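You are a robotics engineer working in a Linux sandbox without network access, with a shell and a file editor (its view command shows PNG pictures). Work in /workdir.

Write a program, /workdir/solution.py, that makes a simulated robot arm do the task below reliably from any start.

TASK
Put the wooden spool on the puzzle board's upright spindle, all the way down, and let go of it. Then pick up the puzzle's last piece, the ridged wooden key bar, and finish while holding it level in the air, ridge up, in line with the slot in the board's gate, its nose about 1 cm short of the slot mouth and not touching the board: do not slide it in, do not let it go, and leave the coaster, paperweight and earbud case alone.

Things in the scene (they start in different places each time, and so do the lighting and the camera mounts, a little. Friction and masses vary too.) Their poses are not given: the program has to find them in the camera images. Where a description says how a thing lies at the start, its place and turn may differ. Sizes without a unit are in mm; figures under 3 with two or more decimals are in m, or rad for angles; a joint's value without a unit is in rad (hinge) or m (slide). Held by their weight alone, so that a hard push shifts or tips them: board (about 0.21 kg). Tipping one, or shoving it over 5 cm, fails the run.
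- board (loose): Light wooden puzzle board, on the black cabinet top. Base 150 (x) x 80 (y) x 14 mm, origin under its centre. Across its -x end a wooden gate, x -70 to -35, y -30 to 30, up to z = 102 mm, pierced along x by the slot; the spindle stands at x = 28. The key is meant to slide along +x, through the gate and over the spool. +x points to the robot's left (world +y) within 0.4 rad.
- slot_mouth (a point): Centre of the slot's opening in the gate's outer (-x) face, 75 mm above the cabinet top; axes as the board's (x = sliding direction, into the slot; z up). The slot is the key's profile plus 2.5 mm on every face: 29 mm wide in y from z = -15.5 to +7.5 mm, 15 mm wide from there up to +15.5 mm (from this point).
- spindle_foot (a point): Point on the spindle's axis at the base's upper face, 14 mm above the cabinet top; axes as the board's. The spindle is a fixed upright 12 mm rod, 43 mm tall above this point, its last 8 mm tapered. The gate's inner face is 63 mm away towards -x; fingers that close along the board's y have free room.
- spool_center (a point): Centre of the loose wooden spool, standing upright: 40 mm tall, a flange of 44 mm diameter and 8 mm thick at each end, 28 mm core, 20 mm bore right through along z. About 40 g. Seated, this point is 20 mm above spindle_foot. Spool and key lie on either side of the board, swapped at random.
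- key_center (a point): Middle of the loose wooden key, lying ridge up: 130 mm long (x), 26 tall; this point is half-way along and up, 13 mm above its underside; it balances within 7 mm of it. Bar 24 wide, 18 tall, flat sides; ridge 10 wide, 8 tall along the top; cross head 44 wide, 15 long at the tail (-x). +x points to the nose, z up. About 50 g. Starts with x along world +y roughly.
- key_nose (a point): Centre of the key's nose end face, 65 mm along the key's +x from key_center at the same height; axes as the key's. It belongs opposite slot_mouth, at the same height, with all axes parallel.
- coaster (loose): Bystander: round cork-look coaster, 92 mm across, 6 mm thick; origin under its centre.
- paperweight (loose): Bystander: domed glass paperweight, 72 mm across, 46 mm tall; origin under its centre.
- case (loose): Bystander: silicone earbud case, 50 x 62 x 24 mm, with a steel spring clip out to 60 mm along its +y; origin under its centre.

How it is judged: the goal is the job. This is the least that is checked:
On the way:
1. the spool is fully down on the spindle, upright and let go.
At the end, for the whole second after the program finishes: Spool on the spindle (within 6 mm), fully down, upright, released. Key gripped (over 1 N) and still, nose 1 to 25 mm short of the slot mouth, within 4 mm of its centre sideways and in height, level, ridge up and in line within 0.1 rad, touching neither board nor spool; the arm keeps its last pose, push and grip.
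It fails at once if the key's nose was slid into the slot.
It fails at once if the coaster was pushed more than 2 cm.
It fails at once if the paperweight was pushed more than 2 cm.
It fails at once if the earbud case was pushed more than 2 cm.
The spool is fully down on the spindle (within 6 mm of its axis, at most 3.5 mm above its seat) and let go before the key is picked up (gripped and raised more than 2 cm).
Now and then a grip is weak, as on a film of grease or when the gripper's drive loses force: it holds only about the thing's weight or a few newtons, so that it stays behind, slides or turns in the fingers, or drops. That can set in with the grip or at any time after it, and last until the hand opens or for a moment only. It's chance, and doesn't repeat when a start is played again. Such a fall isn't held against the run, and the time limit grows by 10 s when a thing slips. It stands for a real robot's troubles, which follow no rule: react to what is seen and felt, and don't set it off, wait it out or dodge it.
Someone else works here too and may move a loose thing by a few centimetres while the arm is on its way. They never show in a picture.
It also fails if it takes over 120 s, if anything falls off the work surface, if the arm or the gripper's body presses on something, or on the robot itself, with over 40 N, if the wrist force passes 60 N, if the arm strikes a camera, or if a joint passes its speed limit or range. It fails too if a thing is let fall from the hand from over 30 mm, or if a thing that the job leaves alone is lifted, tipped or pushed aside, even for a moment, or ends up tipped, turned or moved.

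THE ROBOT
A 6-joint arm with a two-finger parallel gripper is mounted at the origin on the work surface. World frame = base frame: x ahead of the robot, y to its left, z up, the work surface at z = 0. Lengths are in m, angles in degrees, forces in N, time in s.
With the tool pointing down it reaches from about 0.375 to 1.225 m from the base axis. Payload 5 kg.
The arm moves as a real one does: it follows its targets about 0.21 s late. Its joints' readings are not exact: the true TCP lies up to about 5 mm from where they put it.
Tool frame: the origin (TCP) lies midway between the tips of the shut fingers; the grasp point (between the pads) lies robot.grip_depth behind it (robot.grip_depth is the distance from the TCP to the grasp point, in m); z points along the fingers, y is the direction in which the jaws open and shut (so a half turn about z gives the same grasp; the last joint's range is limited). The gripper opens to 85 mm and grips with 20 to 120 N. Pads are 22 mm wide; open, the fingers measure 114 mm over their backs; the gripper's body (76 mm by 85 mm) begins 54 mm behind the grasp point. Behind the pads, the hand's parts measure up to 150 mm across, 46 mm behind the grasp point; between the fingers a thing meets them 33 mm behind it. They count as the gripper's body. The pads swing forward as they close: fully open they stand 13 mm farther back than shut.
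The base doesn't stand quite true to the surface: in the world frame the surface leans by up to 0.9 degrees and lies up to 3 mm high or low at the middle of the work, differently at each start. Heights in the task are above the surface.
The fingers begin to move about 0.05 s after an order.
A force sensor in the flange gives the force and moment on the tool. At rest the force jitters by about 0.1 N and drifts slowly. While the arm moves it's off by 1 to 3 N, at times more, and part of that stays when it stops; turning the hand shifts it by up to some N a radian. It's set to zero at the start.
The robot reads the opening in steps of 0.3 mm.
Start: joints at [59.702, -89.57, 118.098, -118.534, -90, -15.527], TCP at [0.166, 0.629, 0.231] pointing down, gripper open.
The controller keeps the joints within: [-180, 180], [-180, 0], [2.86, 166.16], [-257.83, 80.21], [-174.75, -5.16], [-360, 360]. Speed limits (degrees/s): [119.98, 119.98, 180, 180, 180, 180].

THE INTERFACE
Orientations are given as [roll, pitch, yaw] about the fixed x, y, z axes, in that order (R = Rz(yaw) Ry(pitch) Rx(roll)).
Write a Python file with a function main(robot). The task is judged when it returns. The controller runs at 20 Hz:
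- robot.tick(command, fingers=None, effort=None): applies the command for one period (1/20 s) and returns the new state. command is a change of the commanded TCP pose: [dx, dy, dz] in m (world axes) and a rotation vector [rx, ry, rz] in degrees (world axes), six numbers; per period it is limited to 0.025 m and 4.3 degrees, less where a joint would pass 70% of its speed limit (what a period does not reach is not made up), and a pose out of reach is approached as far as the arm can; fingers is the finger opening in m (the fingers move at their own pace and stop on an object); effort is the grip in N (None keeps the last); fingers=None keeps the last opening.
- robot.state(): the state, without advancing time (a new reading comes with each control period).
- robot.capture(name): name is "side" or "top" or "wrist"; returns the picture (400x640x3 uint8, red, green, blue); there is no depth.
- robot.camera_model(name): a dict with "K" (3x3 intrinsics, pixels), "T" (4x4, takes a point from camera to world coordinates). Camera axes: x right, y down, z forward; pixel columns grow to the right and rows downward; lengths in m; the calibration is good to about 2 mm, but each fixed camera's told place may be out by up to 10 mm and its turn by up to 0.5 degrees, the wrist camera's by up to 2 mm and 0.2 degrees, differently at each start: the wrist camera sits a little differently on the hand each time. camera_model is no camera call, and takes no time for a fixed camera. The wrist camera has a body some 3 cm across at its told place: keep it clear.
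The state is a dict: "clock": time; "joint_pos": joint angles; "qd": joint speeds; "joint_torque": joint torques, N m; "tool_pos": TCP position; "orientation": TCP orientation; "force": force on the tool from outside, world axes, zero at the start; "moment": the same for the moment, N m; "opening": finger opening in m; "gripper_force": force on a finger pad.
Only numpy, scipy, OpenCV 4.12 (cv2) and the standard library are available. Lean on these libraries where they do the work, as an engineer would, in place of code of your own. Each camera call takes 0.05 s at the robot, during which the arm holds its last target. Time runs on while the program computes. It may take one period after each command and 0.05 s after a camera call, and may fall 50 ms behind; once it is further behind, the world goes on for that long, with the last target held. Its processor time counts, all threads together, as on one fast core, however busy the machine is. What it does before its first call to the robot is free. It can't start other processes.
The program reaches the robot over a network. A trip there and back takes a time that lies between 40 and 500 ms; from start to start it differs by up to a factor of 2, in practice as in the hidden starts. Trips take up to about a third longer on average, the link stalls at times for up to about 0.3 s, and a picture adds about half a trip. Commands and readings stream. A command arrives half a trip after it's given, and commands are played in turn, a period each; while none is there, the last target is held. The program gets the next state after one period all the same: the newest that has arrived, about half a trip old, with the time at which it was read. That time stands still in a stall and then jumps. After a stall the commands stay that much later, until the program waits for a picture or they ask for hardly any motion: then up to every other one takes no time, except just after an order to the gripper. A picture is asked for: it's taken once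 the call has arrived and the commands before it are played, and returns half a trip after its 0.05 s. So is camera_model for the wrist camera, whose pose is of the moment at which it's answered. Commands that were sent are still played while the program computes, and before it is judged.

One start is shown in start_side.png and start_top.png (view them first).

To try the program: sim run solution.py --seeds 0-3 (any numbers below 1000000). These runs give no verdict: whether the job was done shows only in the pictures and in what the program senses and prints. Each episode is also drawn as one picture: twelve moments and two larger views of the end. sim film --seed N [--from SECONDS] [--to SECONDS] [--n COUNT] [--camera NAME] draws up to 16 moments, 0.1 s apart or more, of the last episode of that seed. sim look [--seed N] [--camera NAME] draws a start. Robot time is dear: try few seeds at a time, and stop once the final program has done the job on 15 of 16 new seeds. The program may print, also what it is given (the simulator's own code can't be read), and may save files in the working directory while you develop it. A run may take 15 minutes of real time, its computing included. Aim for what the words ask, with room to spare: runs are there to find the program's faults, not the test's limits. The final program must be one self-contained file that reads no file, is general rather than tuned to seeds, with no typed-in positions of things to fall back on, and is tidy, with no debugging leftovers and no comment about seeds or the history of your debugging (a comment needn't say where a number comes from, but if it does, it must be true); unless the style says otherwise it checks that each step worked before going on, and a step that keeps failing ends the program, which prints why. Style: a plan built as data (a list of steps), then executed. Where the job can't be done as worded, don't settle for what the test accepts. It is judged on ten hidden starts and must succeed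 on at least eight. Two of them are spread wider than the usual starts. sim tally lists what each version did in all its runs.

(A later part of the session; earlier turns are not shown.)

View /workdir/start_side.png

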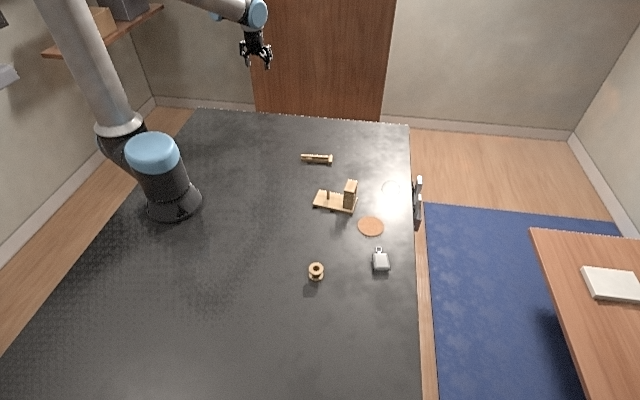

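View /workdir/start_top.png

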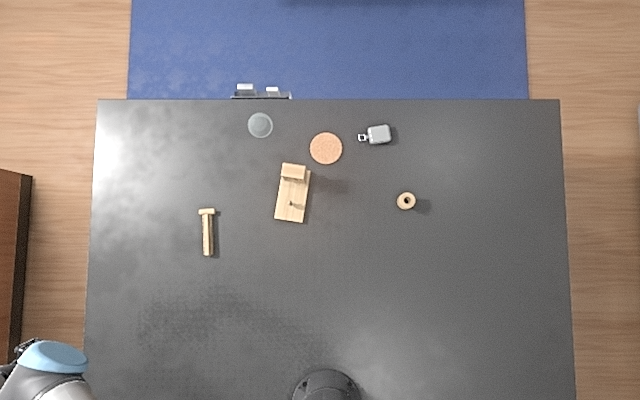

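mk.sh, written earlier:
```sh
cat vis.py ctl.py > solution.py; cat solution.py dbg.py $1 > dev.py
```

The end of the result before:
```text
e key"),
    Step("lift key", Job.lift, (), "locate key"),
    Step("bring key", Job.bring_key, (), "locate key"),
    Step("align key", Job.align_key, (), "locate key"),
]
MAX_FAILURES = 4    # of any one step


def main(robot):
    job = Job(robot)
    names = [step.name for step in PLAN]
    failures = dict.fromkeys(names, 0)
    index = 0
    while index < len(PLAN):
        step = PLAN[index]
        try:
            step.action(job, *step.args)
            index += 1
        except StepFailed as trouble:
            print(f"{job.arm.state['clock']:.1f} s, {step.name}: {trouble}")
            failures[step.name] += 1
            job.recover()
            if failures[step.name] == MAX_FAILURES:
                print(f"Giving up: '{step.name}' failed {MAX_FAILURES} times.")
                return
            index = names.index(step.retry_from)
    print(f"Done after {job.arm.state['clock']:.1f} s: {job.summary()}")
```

```bash
cd /workdir && sh mk.sh && md5sum solution.py && sim run solution.py --seeds 4000-4007 2>&1 | tail -70
```

```text
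fbc9f9144d651a7d95f410095fa04bb4  solution.py
seed 4000: stopped at 120.01 s: out of time (120.01 s, 3.5 s of it while the program computed)
  peaks (forces smoothed over 0.04 s; joint_speed as a share of its limit): {'wrist_N': 15.73, 'joint_speed': 0.55}; upsets: ['spool was moved 28 mm at 7.6 s']
  printed:
    39.0 s, grip key: the grip on the key fell to 11 N
    47.5 s, grip key: the grip on the key fell to 4 N
    59.9 s, lift key: the key has slipped in the fingers by 2 mm
    75.7 s, lift key: the key has slipped in the fingers by 3 mm
    98.2 s, align key: the key has slipped in the fingers by 2 mm
seed 4001: ran (50.23 s, 2.31 s of it while the program computed)
  peaks (forces smoothed over 0.04 s; joint_speed as a share of its limit): {'wrist_N': 15.31, 'joint_speed': 0.45}
  printed:
    Done after 48.5 s: as seen, the spool is 1.5 mm off the spindle's axis and -1.2 mm from its seat; the key's nose is 10.0 mm short of the slot, -0.4 mm aside, +0.2 mm up, 0.1 degrees out of line, gripped with 49 N.
seed 4002: ran (44.18 s, 1.98 s of it while the program computed)
  peaks (forces smoothed over 0.04 s; joint_speed as a share of its limit): {'wrist_N': 9.71, 'joint_speed': 0.44}; upsets: ['spool was moved 17 mm at 2.9 s']
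  printed:
    Done after 42.6 s: as seen, the spool is 1.3 mm off the spindle's axis and -0.9 mm from its seat; the key's nose is 9.8 mm short of the slot, -0.2 mm aside, -0.0 mm up, 0.2 degrees out of line, gripped with 50 N.
seed 4003: ran (45.61 s, 2.35 s of it while the program computed)
  peaks (forces smoothed over 0.04 s; joint_speed as a share of its limit): {'wrist_N': 11.36, 'joint_speed': 0.48}
  printed:
    Done after 43.9 s: as seen, the spool is 0.5 mm off the spindle's axis and -1.2 mm from its seat; the key's nose is 10.1 mm short of the slot, -0.1 mm aside, -0.2 mm up, 0.1 degrees out of line, gripped with 49 N.
seed 4004: ran (61.63 s, 2.36 s of it while the program computed)
  peaks (forces smoothed over 0.04 s; joint_speed as a share of its limit): {'wrist_N': 12.35, 'joint_speed': 0.45}; upsets: ['spool was moved 32 mm at 7.1 s']
  printed:
    16.3 s, lift spool: the grip on the spool fell to 2 N
    Done after 60.0 s: as seen, the spool is 3.8 mm off the spindle's axis and -0.7 mm from its seat; the key's nose is 10.2 mm short of the slot, +0.2 mm aside, -0.0 mm up, 0.2 degrees out of line, gripped with 49 N.
seed 4005: ran (50.82 s, 2.01 s of it while the program computed)
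  peaks (forces smoothed over 0.04 s; joint_speed as a share of its limit): {'wrist_N': 7.08, 'joint_speed': 0.54}
  printed:
    Done after 49.1 s: as seen, the spool is 3.9 mm off the spindle's axis and +0.3 mm from its seat; the key's nose is 10.0 mm short of the slot, -0.1 mm aside, -0.0 mm up, 0.0 degrees out of line, gripped with 50 N.
seed 4006: ran (75.88 s, 3.21 s of it while the program computed)
  peaks (forces smoothed over 0.04 s; joint_speed as a share of its limit): {'wrist_N': 20.46, 'joint_speed': 0.53}
  printed:
    39.9 s, grip key: the grip on the key fell to 2 N
    52.1 s, lift key: the grip on the key fell to 7 N
    Done after 74.2 s: as seen, the spool is 2.3 mm off the spindle's axis and -0.2 mm from its seat; the key's nose is 9.8 mm short of the slot, +0.0 mm aside, -0.0 mm up, 0.3 degrees out of line, gripped with 50 N.
seed 4007: ran (43.63 s, 2.12 s of it while the program computed)
  peaks (forces smoothed over 0.04 s; joint_speed as a share of its limit): {'wrist_N': 11.82, 'joint_speed': 0.49}; upsets: ['spool was moved 26 mm at 3.0 s']
  printed:
    Done after 42.1 s: as seen, the spool is 1.2 mm off the spindle's axis and -0.7 mm from its seat; the key's nose is 10.0 mm short of the slot, -0.1 mm aside, -0.0 mm up, 0.2 degrees out of line, gripped with 49 N.
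seed 4000 drawn, picture: /workdir/pics/film_88_4000.png
seed 4001 drawn, picture: /workdir/pics/film_88_4001.png
seed 4002 drawn, picture: /workdir/pics/film_88_4002.png
seed 4003 drawn, picture: /workdir/pics/film_88_4003.png
seed 4004 drawn, picture: /workdir/pics/film_88_4004.png
seed 4005 drawn, picture: /workdir/pics/film_88_4005.png
seed 4006 drawn, picture: /workdir/pics/film_88_4006.png
seed 4007 drawn, picture: /workdir/pics/film_88_4007.png
8 run
```

View /workdir/pics/film_88_4000.png

```bash
cd /workdir && cat dbg.py; cat t18.py; cat stop.py; sim tally | tail -30
```

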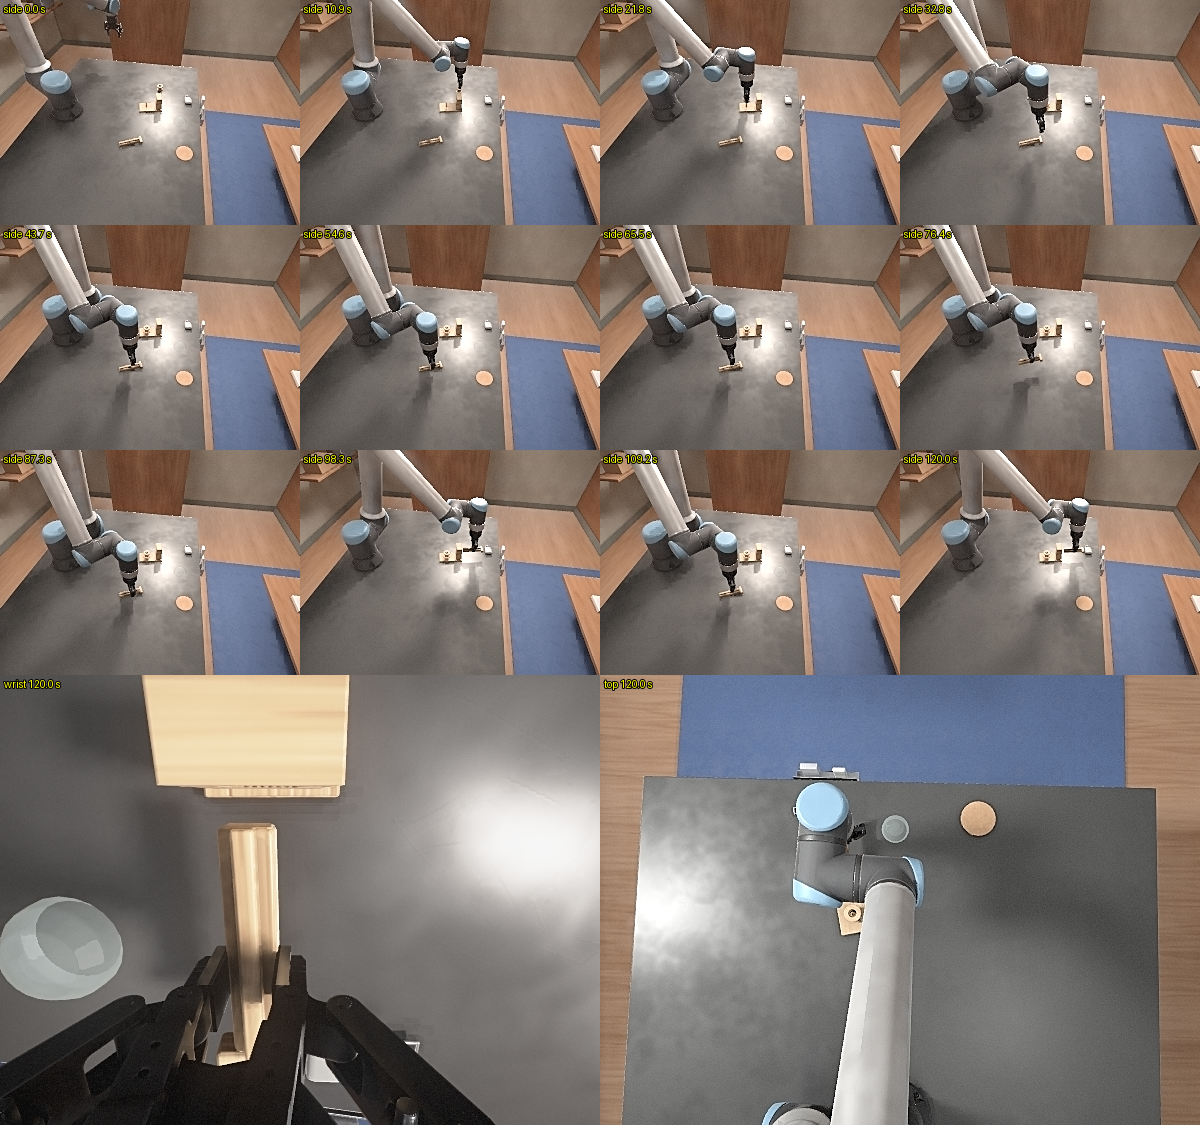

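```text

# ---- dev harness
import os, pickle, warnings
warnings.simplefilter('ignore')
np.set_printoptions(precision=1,suppress=True,linewidth=200)
_D={'n':0}
def _show(T): return np.r_[T[:3,3]*1e3,Rotation.from_matrix(T[:3,:3]).as_euler('xyz',degrees=True)]
_vi=View.__init__
def _vinit(self,image,K,camera,hand=None,opening=0.0):
    _vi(self,image,K,camera,hand,opening)
    if 'dir' not in _D:
        _D['dir']='runs/%03d'%(1000*abs(camera[0,3]*1e3%1)); os.makedirs(_D['dir'],exist_ok=True); print('DIR',_D['dir'])
        for f in os.listdir(_D['dir']): os.remove(_D['dir']+'/'+f)
    _D['n']+=1; self.id=_D['n']
    pickle.dump((image,K,camera,hand,opening,_D['step'],dict(_D['job'].poses),_D['job'].in_hand,_D['job'].held),open(_D['dir']+'/%02d.pkl'%self.id,'wb'))
View.__init__=_vinit
_fit=fit
def fit(views,name,start,*a,**k):
    r=_fit(views,name,start,*a,**k); _D['q'].append(f"{name[0]}{views[-1].id}:{r.quality:.2f}")
    with open(_D['dir']+'/fits','ab') as f: pickle.dump((views[-1].id,name,r.pose,r.quality),f)
    return r
def _wrap(step):
    act=step.action
    def f(job,*a):
        _D.update(step=step.name,job=job,q=[])
        try: return act(job,*a)
        finally:
            s=job.arm.state; n=step.name.split()[-1]; x=''
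            if n in job.poses: x=f"{_show(job.poses[n])}"
            if job.held: x=f"hand {_show(DOWN@job.in_hand)} o={job.arm.opening:.1f} g={s['gripper_force']:.0f}"
            if n in('spool','key') and step.name[:5] in('seat ','align','check','bring'): x+=f" rel {_show(inv(job.poses['board'])@(job.arm.measured()@job.in_hand if job.held else job.poses[n]))} B{_show(job.poses['board'])}"
            if step.name[:4]=='seat': x+=f" F{s['force']}"
            print(f"{s['clock']:5.1f} {step.name}: {x} {' '.join(_D['q'][:8] if step.name[:4] not in ('surv','loca') else _D['q'][:1])}")
    step.action=f
for _s in PLAN: _wrap(_s)
from zoom import *
import glob
rng=np.random.default_rng(0)
noisy=lambda r: View(np.clip(r[0]+rng.normal(0,1.5,(400,640,1)),0,255).astype(np.uint8),*r[1:5])
def sets():
  for d in sorted(glob.glob('runs/*')):
    ref=T=None
    for p in sorted(glob.glob(d+'/*.pkl')):
        r=pickle.load(open(p,'rb'))
        if r[5] in('approach key','free key') and r[4]>40 and r[3][2,3]<.1:
            T=r[6]['key'].copy(); B=r[6]['board']; T[:3,:3]=(B@pose(yaw=heading(T)-heading(B)))[:3,:3]
            T=fit([noisy(r)],'key',T,(10,10,8,.5,.5,5)).pose; ref=None
        elif r[5] in('grip key','lift key') and ref is None and T is not None:
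            g=T if r[5]=='grip key' else shift(z=70)@T
            f=fit([noisy(r)],'key',g,SPREAD['key']['closing'],held=True); ref=inv(r[3])@f.pose; yield p,r,ref
        elif r[8]=='key' and r[5].split()[0] in('lift','bring','align') and r[3][2,3]<.12 and ref is not None: yield p,r,ref
class A: least_grip=50
def trial(v,ref):
    A.mount=inv(v.hand)@v.camera; j=Job.__new__(Job); j.held='key'; j.gripped=ref; j.poses={}; j.arm=A
    try: j.see_held(v); return j.in_hand
    except StepFailed as e: return None
O=[]
for k in range(3):
  for p,r,ref in sets():
    v=noisy(r); f=fit([v],'key',v.hand@ref,SPREAD['key']['slipping'],held=True); H=inv(v.hand)@f.pose; o=[]
    for pt,lim in SLIP_LIMITS['key']:
        m=((H-ref)@shift(*pt))[[0,2],3]*1e3; x,z=(ref@shift(*pt)-inv(v.hand)@v.camera)[[0,2],3]; o+=list(np.array([[x,z],[-z,x]])@m/np.hypot(x,z))
    O.append(o+[f.quality*100])
    if (abs(np.array(o))>[3,.9,3.5,2]).any() or f.quality<.75: print(p,r[5],np.array(O[-1]),show(DOWN@ref))
O=np.array(O); print(len(O),'mean',O.mean(0),'std',O.std(0),'max',abs(O).max(0),'minq',O[:,4].min())
about=lambda z,p: shift(z=z-8)@pose(pitch=p)@shift(z=8)
V=[(noisy(r),ref) for p,r,ref in sets()]
for z,pt in ((0,0),(1.5,0),(2.5,0),(0,1.5),(0,-1.5),(0,2.5),(0,-2.5),(2,-2),(3,-3),(6,15),(10,-25)):
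    R=[(trial(v,inv(about(z,pt))@ref),ref) for v,ref in V[::1 if z==0==pt else 3]]; E=np.array([np.nan if r is None else ((r-t)@shift(x=65))[2,3]*1e3 for r,t in R])
    print(z,pt,'flagged',np.isnan(E).mean().round(2),'nose err of rest',np.sqrt(np.nanmean(E**2)).round(1),np.nanmax(abs(E)).round(1))
MAX_FAILURES=1
versions 1-8: 24 runs
version 9, dev.py: 2 runs, on seeds 4,7; peak wrist force 61 N, highest fall 0 mm, largest shift of a thing to be left alone 0 mm
version 10, dev.py: 2 runs, on seeds 127,201; peak wrist force 15 N, highest fall 43 mm, largest shift of a thing to be left alone 1 mm
version 11, dev.py: 1 runs, on seeds 132; peak wrist force 14 N, highest fall 0 mm, largest shift of a thing to be left alone 0 mm
version 12, solution.py: 8 runs, on seeds 1000-1007; peak wrist force 20 N, highest fall 1 mm, largest shift of a thing to be left alone 0 mm
version 13, dev.py: 2 runs, on seeds 1003,1005; peak wrist force 16 N, highest fall 0 mm, largest shift of a thing to be left alone 0 mm
version 14, solution.py: 16 runs, on seeds 2000-2015; peak wrist force 20 N, highest fall 1 mm, largest shift of a thing to be left alone 0 mm
version 15, dev.py: 3 runs, on seeds 2000,2010,2015; peak wrist force 17 N, highest fall 0 mm, largest shift of a thing to be left alone 0 mm
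version 16, dev.py: 3 runs, on seeds 2000,2010,2015; peak wrist force 19 N, highest fall 0 mm, largest shift of a thing to be left alone 0 mm
version 17, solution.py: 17 runs, on seeds 2000,3000-3015; peak wrist force 18 N, highest fall 0 mm, largest shift of a thing to be left alone 0 mm
version 18, dev.py: 1 runs, on seeds 3000; peak wrist force 16 N, highest fall 0 mm, largest shift of a thing to be left alone 0 mm
version 19, dev.py: 1 runs, on seeds 3000; peak wrist force 14 N, highest fall 0 mm, largest shift of a thing to be left alone 0 mm
version 20, solution.py as it stands: 8 runs, on seeds 4000-4007; peak wrist force 20 N, highest fall 1 mm, largest shift of a thing to be left alone 0 mm
```

```bash
cd /workdir && cat > gl.py <<'E'
_tk=Arm.tick; _G=[]
def _tick(self,*a,**k):
    try: _tk(self,*a,**k)
    finally:
        s=self.state; _G.append((s['clock'],s['opening']*1e3,s['gripper_force'],*s['force'],s['tool_pos'][2]*1e3))
        if len(_G)%20==0 and 'dir' in _D: np.save(_D['dir']+'/g.npy',np.array(_G))
Arm.tick=_tick
E
sh mk.sh gl.py && sim run dev.py --seeds 4000 2>&1 | tail -70
```

```text
seed 4000: ran (66.3 s, 2.65 s of it while the program computed)
  peaks (forces smoothed over 0.04 s; joint_speed as a share of its limit): {'wrist_N': 17.05, 'joint_speed': 0.55}; upsets: ['spool was moved 28 mm at 7.9 s']
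  printed:
    DIR runs/283
      0.0 survey:  b1:1.00
      5.6 locate board: [ 534.3  112.3    2.6    0.4    0.1 -168.1] b2:0.99
      8.8 locate spool: [572.3 293.4  19.6   0.   -0.2   0.8] s3:0.97
     11.0 approach spool: [572.2 293.3  20.7   0.   -0.2   1.5] s4:0.94
     11.0 stand spool up:  
     15.3 grip spool: hand [  0.3   1.1  16.8   0.    0.  169.6] o=42.3 g=30 s5:0.94
     17.4 lift spool: hand [  0.5   1.   16.9  -0.3   0.5 169.6] o=42.3 g=30 s6:0.95 s6:0.95
     21.3 bring spool: hand [  0.4   0.9  16.8   0.4   0.3 169.6] o=42.3 g=30 rel [ 27.9  -0.5  90.    0.8   0.4 169.9] B[ 536.5  113.3    2.6    0.4    0.1 -168.4] s7:0.98 s7:0.97 b7:0.97 b8:0.95
     27.6 seat spool: hand [  0.4   0.9  16.8   0.4   0.3 169.6] o=42.3 g=31 rel [ 27.8   0.1  34.8   0.8   0.4 169.6] B[ 536.5  113.3    2.6    0.4    0.1 -168.4] F[-1.7  0.9  7.3] 
     29.2 release spool: [ 509.   107.9   36.6    0.4    0.1 -168.4] 
     31.4 check spool: [ 507.6  108.3   35.7    0.5    0.1 -168.3] rel [25.6 -2.  33.3  0.1  0.  -0. ] B[ 533.2  111.3    2.5    0.4    0.1 -168.3] b9:1.00 s9:0.98
     33.6 locate key: [ 463.2 -187.3   19.    -0.    -0.1 -154.5] k10:0.99
     35.7 approach key: [ 464.5 -186.7   16.9    0.3   -0.2 -154.5] k11:0.97
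     35.7 free key: [ 464.5 -186.7   16.9    0.3   -0.2 -154.5] 
     40.2 grip key: hand [ 3.3  1.2  8.8  0.2 -0.2  0.1] o=22.6 g=50 k12:0.86
     42.3 lift key: hand [ 3.   1.2  7.3  0.3 -1.7  0.1] o=22.6 g=49 k13:0.89
    42.3 s, lift key: the key has slipped in the fingers by 3 mm
     49.5 locate key: [ 464.1 -188.2   18.6    0.    -0.1 -154.4] k14:1.00
     51.8 approach key: [ 463.6 -188.3   18.2    0.4   -0.1 -154.3] k15:0.98
     51.8 free key: [ 463.6 -188.3   18.2    0.4   -0.1 -154.3] 
     56.2 grip key: hand [ 3.7  0.8  8.8  0.4 -0.1  0.1] o=22.6 g=50 k16:0.95
     58.4 lift key: hand [ 3.6  0.7  8.5  0.4 -0.3  0.2] o=22.6 g=49 k17:0.93 k17:0.99
     63.0 bring key: hand [ 3.7  0.7  8.4  0.4 -0.1  0.1] o=22.6 g=49 rel [-150.4    1.9   75.1   -0.1   -0.    -0.5] B[ 534.6  113.1    2.4    0.5    0.1 -167.8] k18:0.81 k18:0.89 b18:0.98 k19:0.88 k19:0.88 b19:1.00
     64.5 align key: hand [ 3.7  0.7  8.5  0.4 -0.2  0.1] o=22.6 g=49 rel [-144.9   -0.4   75.1   -0.    -0.1    0.1] B[ 534.7  112.8    2.4    0.5    0.  -167.8] k20:0.88 k20:0.87 b20:1.00
    Done after 64.5 s: as seen, the spool is 1.2 mm off the spindle's axis and -0.7 mm from its seat; the key's nose is 9.9 mm short of the slot, -0.3 mm aside, +0.2 mm up, 0.1 degrees out of line, gripped with 49 N.
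seed 4000 drawn, picture: /workdir/pics/film_89_4000.png
1 run
```

```bash
cd /workdir && cat zoom.py; ls d | head -30; ls runs | wc -l
```

```text
from t4 import *
import sys
def fits(d):
    F=[];f=open(f'runs/{d}/fits','rb')
    while True:
        try: F.append(pickle.load(f))
        except EOFError: return F
def zoom(d,i,name,T=None,k=4,h=200,w=120):
    r=pickle.load(open(f'runs/{d}/{i:02d}.pkl','rb')); v=View(*r[:5])
    if T is None: T=max([x for x in fits(d) if x[0]==i and x[1]==name],key=lambda x:x[3])[2]
    _,px,n,rim=outline(v,name,T,v.hidden_in_hand if r[8]==name else v.hidden); o=edge_offsets(v,px,n,rim,2)[0]
    c=((px.min(0)+px.max(0))/2).astype(int); x=np.clip(c[0]-w//2,0,640-w); y=np.clip(c[1]-h//2,0,400-h)
    im=cv2.resize(r[0][y:y+h,x:x+w],None,fx=k,fy=k,interpolation=cv2.INTER_CUBIC)
    for q,e in zip(px,o): cv2.circle(im,tuple(np.round((q-[x,y]+.5)*k-.5).astype(int)),1,(0,255,0) if abs(e)<1.3 else (255,0,0),-1)
    return im[...,::-1]
if __name__=='__main__':
    a=np.hstack([zoom(528,i,'key',h=220) for i in (10,11,12,15)])
    b=np.hstack([zoom(d,i,'spool',h=130) for d,i in ((528,4),(528,5),(528,8),(290,8))])
    cv2.imwrite('d/m.png',np.vstack([a,b]))
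a.png
log1
log2
log3
log4
log5
m.png
o1
o2
o3
p_side.png
p_top.png
p_wrist.png
r0.pkl
r1.pkl
28
```

```bash
cd /workdir && cp -r runs/283 runs/283a && rm -r runs/283 && cat > t22.py <<'E'
from zoom import *
a=np.hstack([zoom('283a',i,'key',h=280,w=110,k=3) for i in (12,13,16,17)])
b=np.hstack([cv2.resize(pickle.load(open(f'runs/283a/{i:02d}.pkl','rb'))[0][130:400,215:325,::-1],None,fx=3,fy=3,interpolation=cv2.INTER_CUBIC) for i in (12,13,16,17)])
cv2.imwrite('d/m.png',np.vstack([a,b]))
E
python3 t22.py; cat t4.py | head -20
```

View /workdir/d/m.png

```text
from solution import *
import pickle,warnings; warnings.simplefilter('ignore')
np.set_printoptions(precision=1,suppress=True,linewidth=200)
def show(T): return np.r_[T[:3,3]*1e3,Rotation.from_matrix(T[:3,:3]).as_euler('xyz',degrees=True)]
def load(d,i):
    r=pickle.load(open(f'runs/{d}/{i:02d}.pkl','rb')); return View(*r[:5]),r[6],r[7]
def res(V,n,T,held=False):
    o=np.concatenate([edge_offsets(v,*outline(v,n,T,v.hidden_in_hand if held else v.hidden)[1:],2)[0] for v in V]); return f'{np.nanmean(abs(o)):.3f} {np.nanmean(o):.3f}'
if __name__=='__main__':
 for d in (929,408):
  v2=load(d,2)[0]; v6,P,_=load(d,6); v6.hidden|=v6.mask(SHAPES['spool'],v6.hand@inv(GRASP['spool']))
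  for r in (1.5,2.5,3.5,5):
    SHAPES['board'][0]=box((-75, 75), (-40, 40), (0, 14), r)
    f=fit([v2,v6],'board',P['board'],(5,5,8,.6,.6,3))
    print(d,r,show(f.pose),res([v2,v6],'board',f.pose),[round(fit([v],'board',f.pose,(5,5,8,.01,.01,3)).pose[2,3]*1e3,1) for v in (v2,v6)])
  for R,b in ((22,10),(21.7,10),(21.7,10.3),(22.2,10.2)):
    SHAPES['spool'][:]=[rod(R, (-20, -12)), rod(14, (-12, 12)), rod(R, (12, 20))]
    RIMS['spool']=[(rod(radius, (20 * end,)), sense, end) for radius, sense in ((R, 1), (b, -1)) for end in (1, -1)]
    V=[load(d,i)[0] for i in (3,4)]; f=fit(V,'spool',load(d,5)[1]['spool'],(5,5,8,.6,.6,3)); print(R,b,show(f.pose),res(V,'spool',f.pose),round(f.quality,2))
    for i in (5,6,14):
```

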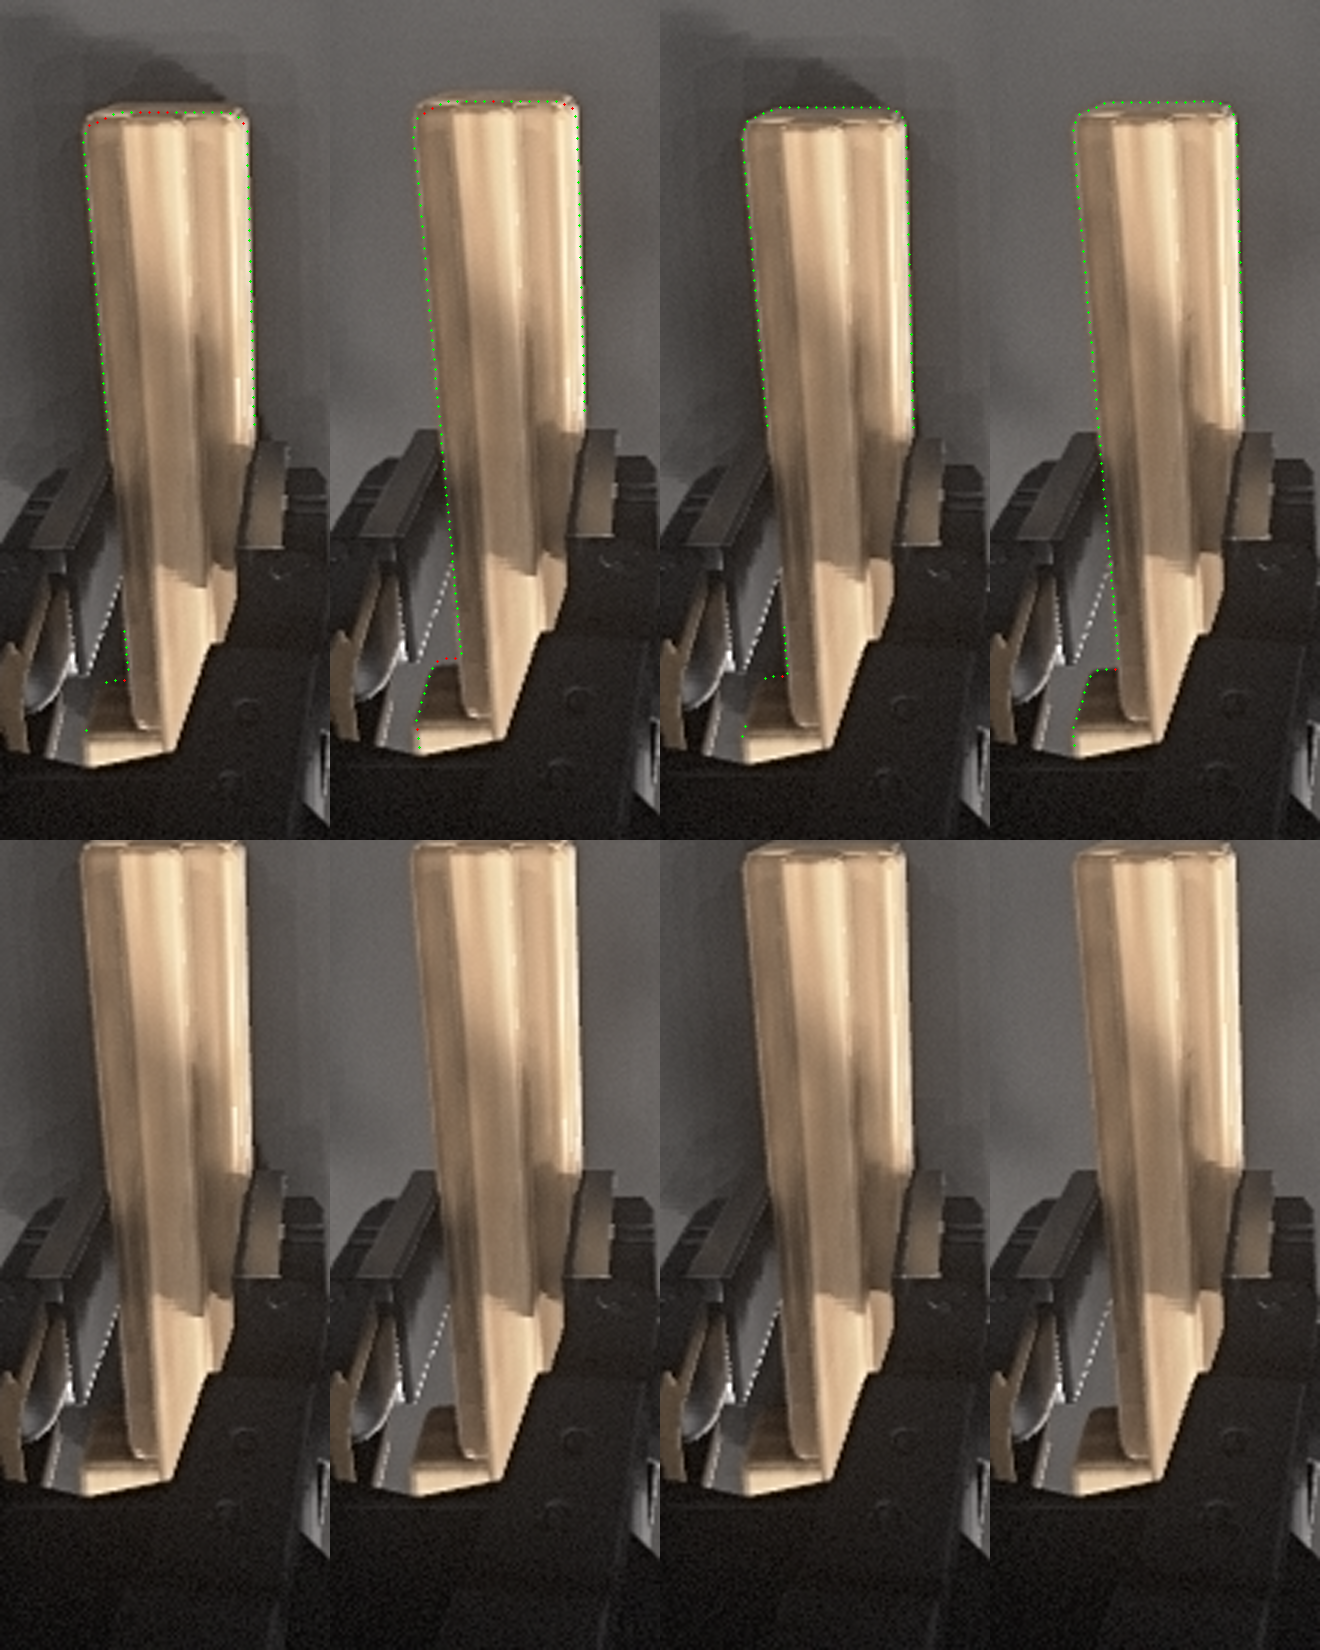

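```bash
cd /workdir && python3 - <<'E'
import numpy as np
np.set_printoptions(precision=2,suppress=True,linewidth=200)
g=np.load('runs/283a/g.npy')
for t0 in (13.3,38.2,54.2):
    m=(g[:,0]>t0)&(g[:,0]<t0+2.1); print(' '.join(f'{r[0]:.2f}/{r[1]:.0f}/{r[2]:.0f}' for r in g[m]));print()
E
cat > t23.py <<'E'
from zoom import *
import glob
def pairs(name):
  for d in sorted(glob.glob('runs/*')):
    ref=None
    for p in sorted(glob.glob(d+'/*.pkl')):
        r=pickle.load(open(p,'rb'))
        if r[5]=='grip '+name and r[4]<50: ref=r
        elif r[8]==name and r[5].split()[0] in('lift','bring','align') and ref is not None: 
            if r[5].startswith('lift'): H=r[7]
            yield p,ref,r,H
        elif r[8] is None: ref=None
def detail(v): 
    g=np.log(v.grey+20); return cv2.GaussianBlur(g,(0,0),0.8)-cv2.GaussianBlur(g,(0,0),2.5)
def track(a,b,name,H,point,rad=22):
    m=a.mask(SHAPES[name],a.hand@H)&(1-a.hidden_in_hand)
    m=cv2.dilate(m,np.ones((3,3)))
    x,y=a.project(apply(a.hand@H,np.array([point])*MM))[0].round().astype(int)
    A,B=detail(a),detail(b)
    sl=np.s_[y-rad:y+rad,x-2*rad:x+2*rad]
    R=cv2.matchTemplate(B[y-rad-6:y+rad+6,x-2*rad-6:x+2*rad+6],A[sl],cv2.TM_CCOEFF_NORMED,mask=m[sl].astype(np.float32))
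    R=cv2.resize(R,None,fx=5,fy=5,interpolation=cv2.INTER_CUBIC)
    _,s,_,at=cv2.minMaxLoc(R); return np.r_[(np.array(at)-32)/5,s*10]
if __name__=='__main__':
  for p,ref,r,H in pairs('key'):
    a,b=View(*ref[:5]),View(*r[:5])
    print(p,r[5],track(a,b,'key',H,(62,0,5)),track(a,b,'key',H,(-55,8,0)),track(a,b,'key',H,(-55,-8,0)))
E
python3 t23.py
```

```text
13.31/70/0 13.36/70/0 13.41/70/0 13.45/64/0 13.50/57/0 13.55/50/0 13.60/42/31 13.61/42/30 13.65/42/30 13.70/42/30 13.75/42/30 13.78/42/30 13.79/42/30 13.84/42/30 13.89/42/30 13.94/42/30 14.07/42/30 14.12/42/30 14.22/42/30 14.27/42/30 14.32/42/30 14.37/42/30 14.42/42/30 14.47/42/30 14.52/42/30 14.57/42/30 15.31/42/30 15.35/42/30

38.21/46/0 38.26/46/0 38.30/46/0 38.35/42/0 38.40/35/0 38.45/28/0 38.51/23/50 38.56/23/50 38.61/23/50 38.62/23/50 38.67/23/50 38.73/23/50 38.77/23/50 38.86/23/50 38.91/23/50 38.96/23/50 38.99/23/50 39.04/23/50 39.09/23/50 39.13/23/50 39.17/23/50 39.22/23/50 39.27/23/50 39.31/23/50 39.33/23/50 40.21/23/50 40.26/23/50

54.23/46/0 54.27/46/0 54.33/44/0 54.38/36/0 54.42/29/0 54.44/27/0 54.44/27/0 54.59/23/50 54.62/23/50 54.67/23/50 54.72/23/50 54.77/23/50 54.79/23/50 54.79/23/50 54.82/23/50 54.87/23/50 54.92/23/50 55.08/23/50 55.12/23/50 55.15/23/50 55.20/23/50 55.25/23/50 55.30/23/50 55.38/23/50 55.42/23/50 55.48/23/50 56.22/23/50 56.27/23/50

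runs/252/13.pkl lift key [ 0.2 -0.2  9.5] [ 0.2 -0.2  9.8] [0.  0.  9.8]
runs/252/14.pkl bring key [ 0.2 -0.2  9.2] [ 0.2 -0.2  9.6] [ 0.2 -0.2  9.7]
runs/283a/13.pkl lift key [0.2 0.  9.4] [0.  0.  9.9] [0.  0.  9.9]
runs/283a/17.pkl lift key [ 0.  -0.2  9.1] [0.  0.  9.8] [0.  0.  9.9]
runs/283a/18.pkl bring key [ 0.  -0.4  8. ] [0.  0.  9.3] [0.  0.  9.6]
runs/283a/19.pkl bring key [ 0.  -0.4  8.3] [0.  0.  9.6] [0.  0.  9.7]
runs/283a/20.pkl align key [ 0.  -0.6  7.8] [0.  0.  9.6] [0.  0.  9.7]
runs/312/15.pkl lift key [ 0.2 -0.2  9.5] [0.2 0.  8.5] [0.  0.  9.3]
runs/312/16.pkl bring key [0.2 0.4 6.5] [0.  0.2 8.1] [0.  0.2 8.3]
runs/312/17.pkl bring key [ 0.  -0.6  7.4] [0.2 0.  8.5] [0.2 0.  8.8]
runs/312/18.pkl align key [ 0.  -0.8  7.4] [0.  0.  8.4] [0.2 0.  8.7]
runs/335/13.pkl lift key [0.2 0.2 8.9] [0.  0.  9.6] [0.  0.  9.8]
runs/335/14.pkl bring key [-0.2  0.   6.7] [ 0.2 -0.2  9. ] [ 0.2 -0.2  9.3]
runs/335/21.pkl lift key [0.2 0.2 9. ] [0.  0.2 9.5] [0.  0.  9.7]
runs/335/22.pkl bring key [-0.2 -0.2  7.1] [0.  0.2 9. ] [ 0.2 -0.2  9.2]
runs/335/23.pkl bring key [0.  4.4 6.1] [ 0.2 -0.2  9. ] [ 0.2 -0.2  9.2]
runs/335/24.pkl align key [0.  4.4 6. ] [ 0.2 -0.2  8.9] [ 0.2 -0.2  9.2]
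runs/392/13.pkl lift key [ 0.2 -0.2  9.5] [0.  0.  9.5] [0.  0.  9.8]
runs/392/14.pkl bring key [0.2 0.2 6. ] [0.  0.2 8.3] [0.  0.2 8.9]
runs/392/15.pkl bring key [ 0.  -0.2  6.6] [0.  0.2 8.4] [0.  0.2 8.9]
runs/392/16.pkl align key [ 0.  -0.4  7.1] [0.  0.2 8.5] [0.  0.2 8.8]
runs/432/13.pkl lift key [ 0.  -0.2  9.5] [-0.2  0.2  9.6] [-0.2  0.   9.8]
runs/432/14.pkl bring key [0.  0.4 7.3] [0.  0.4 6.6] [0.  0.2 8. ]
runs/432/15.pkl bring key [-0.2 -0.4  7.6] [-0.2  0.2  8.4] [0.  0.  8.6]
runs/432/16.pkl align key [-0.2 -0.4  7.6] [-0.2  0.2  8.4] [0.  0.  8.7]
runs/434/19.pkl lift key [ 0.2 -0.2  8.6] [0.  0.  9.3] [0.2 0.  9.5]
runs/434/20.pkl bring key [ 0.  -0.4  7.6] [0.2 0.  8.9] [0.2 0.  9. ]
runs/434/21.pkl bring key [ 0.2 -0.4  7. ] [0.2 0.  8.8] [0.2 0.  9.4]
runs/434/22.pkl bring key [ 0.  -0.4  7.4] [0.2 0.2 7.8] [0.2 0.  8.8]
runs/434/23.pkl bring key [ 0.  -0.4  8.3] [0.4 0.  8.2] [0.2 0.  8.9]
runs/434/24.pkl align key [ 0.  -0.6  8.4] [0.4 0.  8.4] [0.2 0.  9. ]
runs/508/14.pkl lift key [ 0.2 -0.2  8.4] [0.  0.  9.7] [0.  0.  9.8]
runs/508/15.pkl bring key [ 0.4 -1.2  5.5] [-0.2 -0.2  9.5] [-0.2 -0.2  9.7]
runs/508/16.pkl bring key [ 0.2 -0.6  7.4] [-0.2  0.   9.4] [-0.2  0.   9.6]
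runs/508/17.pkl bring key [ 0.4 -1.2  5.4] [-0.2  0.   9.4] [-0.2 -0.2  9.7]
runs/508/18.pkl bring key [ 0.2 -0.4  7.5] [-0.2  0.   9.5] [-0.2  0.   9.7]
runs/508/19.pkl bring key [ 0.4 -1.2  5.4] [-0.2  0.   9.4] [-0.2 -0.2  9.7]
runs/508/20.pkl bring key [ 0.2 -0.4  7.6] [-0.2  0.   9.5] [-0.2  0.   9.7]
runs/508/21.pkl bring key [ 0.4 -1.2  5.4] [-0.2  0.   9.4] [-0.2 -0.2  9.7]
runs/508/25.pkl lift key [ 0.2 -0.4  9.2] [0.  0.  9.7] [0.  0.  9.8]
runs/508/26.pkl bring key [ 0.4 -0.6  7. ] [-0.2  0.   9.5] [-0.2  0.   9.7]
runs/508/27.pkl bring key [ 0.2 -0.4  8.1] [-0.2  0.   9.5] [-0.2  0.   9.6]
runs/508/28.pkl bring key [ 0.4 -0.6  6.8] [-0.2  0.   9.5] [-0.2  0.   9.6]
runs/508/29.pkl bring key [ 0.2 -0.4  8.1] [-0.2  0.   9.5] [-0.2  0.   9.6]
runs/508/30.pkl bring key [ 0.4 -0.6  6.8] [-0.2  0.   9.5] [-0.2  0.   9.7]
runs/508/31.pkl bring key [ 0.2 -0.4  8.1] [-0.2  0.   9.5] [-0.2  0.   9.7]
runs/508/32.pkl bring key [ 0.4 -0.6  6.8] [-0.2  0.   9.5] [-0.2  0.   9.7]
runs/508/36.pkl lift key [ 0.  -0.2  9.2] [0.  0.  9.7] [0.  0.  9.8]
runs/508/37.pkl bring key [ 0.4 -0.8  6.7] [-0.2  0.   9.5] [-0.2  0.   9.7]
runs/508/38.pkl bring key [ 0.2 -0.4  7.9] [-0.2  0.2  9.5] [-0.2  0.   9.7]
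runs/508/39.pkl bring key [ 0.4 -0.8  6.5] [-0.2  0.   9.4] [-0.2  0.   9.6]
runs/948/13.pkl lift key [0.2 0.2 9. ] [0.  0.  9.7] [0.2 0.  9.8]
runs/948/14.pkl bring key [ 0.2 -0.2  8.2] [0.  0.  9.4] [0.2 0.  9.5]
runs/948/15.pkl bring key [0.2 0.4 8.3] [0.2 0.  8.9] [ 0.4 -0.2  9. ]
runs/948/16.pkl align key [0.2 0.  8.3] [0.2 0.  8.8] [0.2 0.  9. ]
runs/992/13.pkl lift key [-0.2 -0.2  9.4] [0.  0.2 9.8] [0.  0.  9.8]
runs/992/14.pkl bring key [ 0.2 -0.4  9.1] [0.  0.2 9.2] [0.  0.2 9.5]
runs/992/15.pkl bring key [ 0.  -0.2  8.7] [ 0.2 -0.2  9.9] [ 0.  -0.2  9.9]
runs/992/16.pkl align key [ 0.  -0.4  8.6] [ 0.2 -0.2  9.8] [ 0.2 -0.2  9.9]
```

```bash
cd /workdir && cat > off.py <<'E'
def _offsets(job):
    arm=job.arm; G=arm.target.copy(); out=[]
    def shot(tag):
        v=arm.look(); out.append((tag,v.id))
    for z,p,x in ((0,0,0),(1.5,0,0),(2.5,0,0),(0,1.5,0),(0,-1.5,0),(0,-2.5,0),(0,2.5,0),(2,-2,0),(2,2,0),(3,-3,0),(0,0,3),(0,0,0)):
        # the key then sits in the hand as if it had moved by `about`
        about=shift(x=x,z=z-8)@pose(pitch=p)@shift(z=8)
        H=G@inv(about)
        arm.fingers(32); arm.move(H,SLOW); arm.settle(); arm.fingers(0,50); arm.wait(0.2)
        arm.move(shift(z=50)@H,0.15); shot((z,p,x)); arm.move(shift(z=4)@H,0.15); arm.move(shift(z=0.3)@H,0.03); arm.settle()
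    pickle.dump((job.gripped,out),open(_D['dir']+'/offsets','wb'))
    raise SystemExit
_n=[s.name for s in PLAN]
PLAN[:]=PLAN[:2]+PLAN[_n.index('locate key'):_n.index('grip key')+1]+[Step('offset key',_offsets,(),'survey')]
_wrap(PLAN[-1])
E
sh mk.sh off.py && sim run dev.py --seeds 4000,2015 2>&1 | tail -40
```

```text
seed 4000: stopped at 89.28 s: the program stopped with an error, or used up its computing time (89.28 s, 1.78 s of it while the program computed)
  peaks (forces smoothed over 0.04 s; joint_speed as a share of its limit): {'wrist_N': 10.49, 'joint_speed': 0.55}
  printed:
    DIR runs/283
      0.0 survey:  b1:1.00
      5.4 locate board: [ 534.2  112.4    2.4    0.4    0.  -168.1] b2:0.97
      8.3 locate key: [ 463.3 -187.4   18.9    0.    -0.1 -154.6] k3:1.00
     10.5 approach key: [ 464.5 -186.7   16.7    0.3   -0.3 -154.5] k4:0.99
     10.5 free key: [ 464.5 -186.7   16.7    0.3   -0.3 -154.5] 
     15.1 grip key: hand [ 3.5  1.2  8.8  0.3 -0.3  0. ] o=22.6 g=49 k5:0.87
     89.1 offset key: hand [ 3.5  1.2  8.8  0.3 -0.3  0. ] o=22.6 g=49 
seed 2015: stopped at 83.98 s: the program stopped with an error, or used up its computing time (83.98 s, 1.72 s of it while the program computed)
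  peaks (forces smoothed over 0.04 s; joint_speed as a share of its limit): {'wrist_N': 9.46, 'joint_speed': 0.56}; upsets: ['spool was moved 31 mm at 3.5 s']
  printed:
    DIR runs/992
      0.0 survey:  b1:1.00
      5.4 locate board: [ 525.    72.8    1.     0.5   -0.2 -158.3] b2:0.99
      8.3 locate key: [ 461.7 -253.6   18.1    0.    -0.  -141.3] k3:0.99
     10.4 approach key: [ 462.  -253.6   16.9    0.7   -0.1 -141.2] k4:0.99
     10.4 free key: [ 462.  -253.6   16.9    0.7   -0.1 -141.2] 
     14.5 grip key: hand [ 4.   1.5  8.8  0.7 -0.1  0. ] o=22.6 g=50 k5:1.00
     83.8 offset key: hand [ 4.   1.5  8.8  0.7 -0.1  0. ] o=22.6 g=49 
seed 2015 drawn, picture: /workdir/pics/film_91_2015.png
seed 4000 drawn, picture: /workdir/pics/film_91_4000.png
2 run
```

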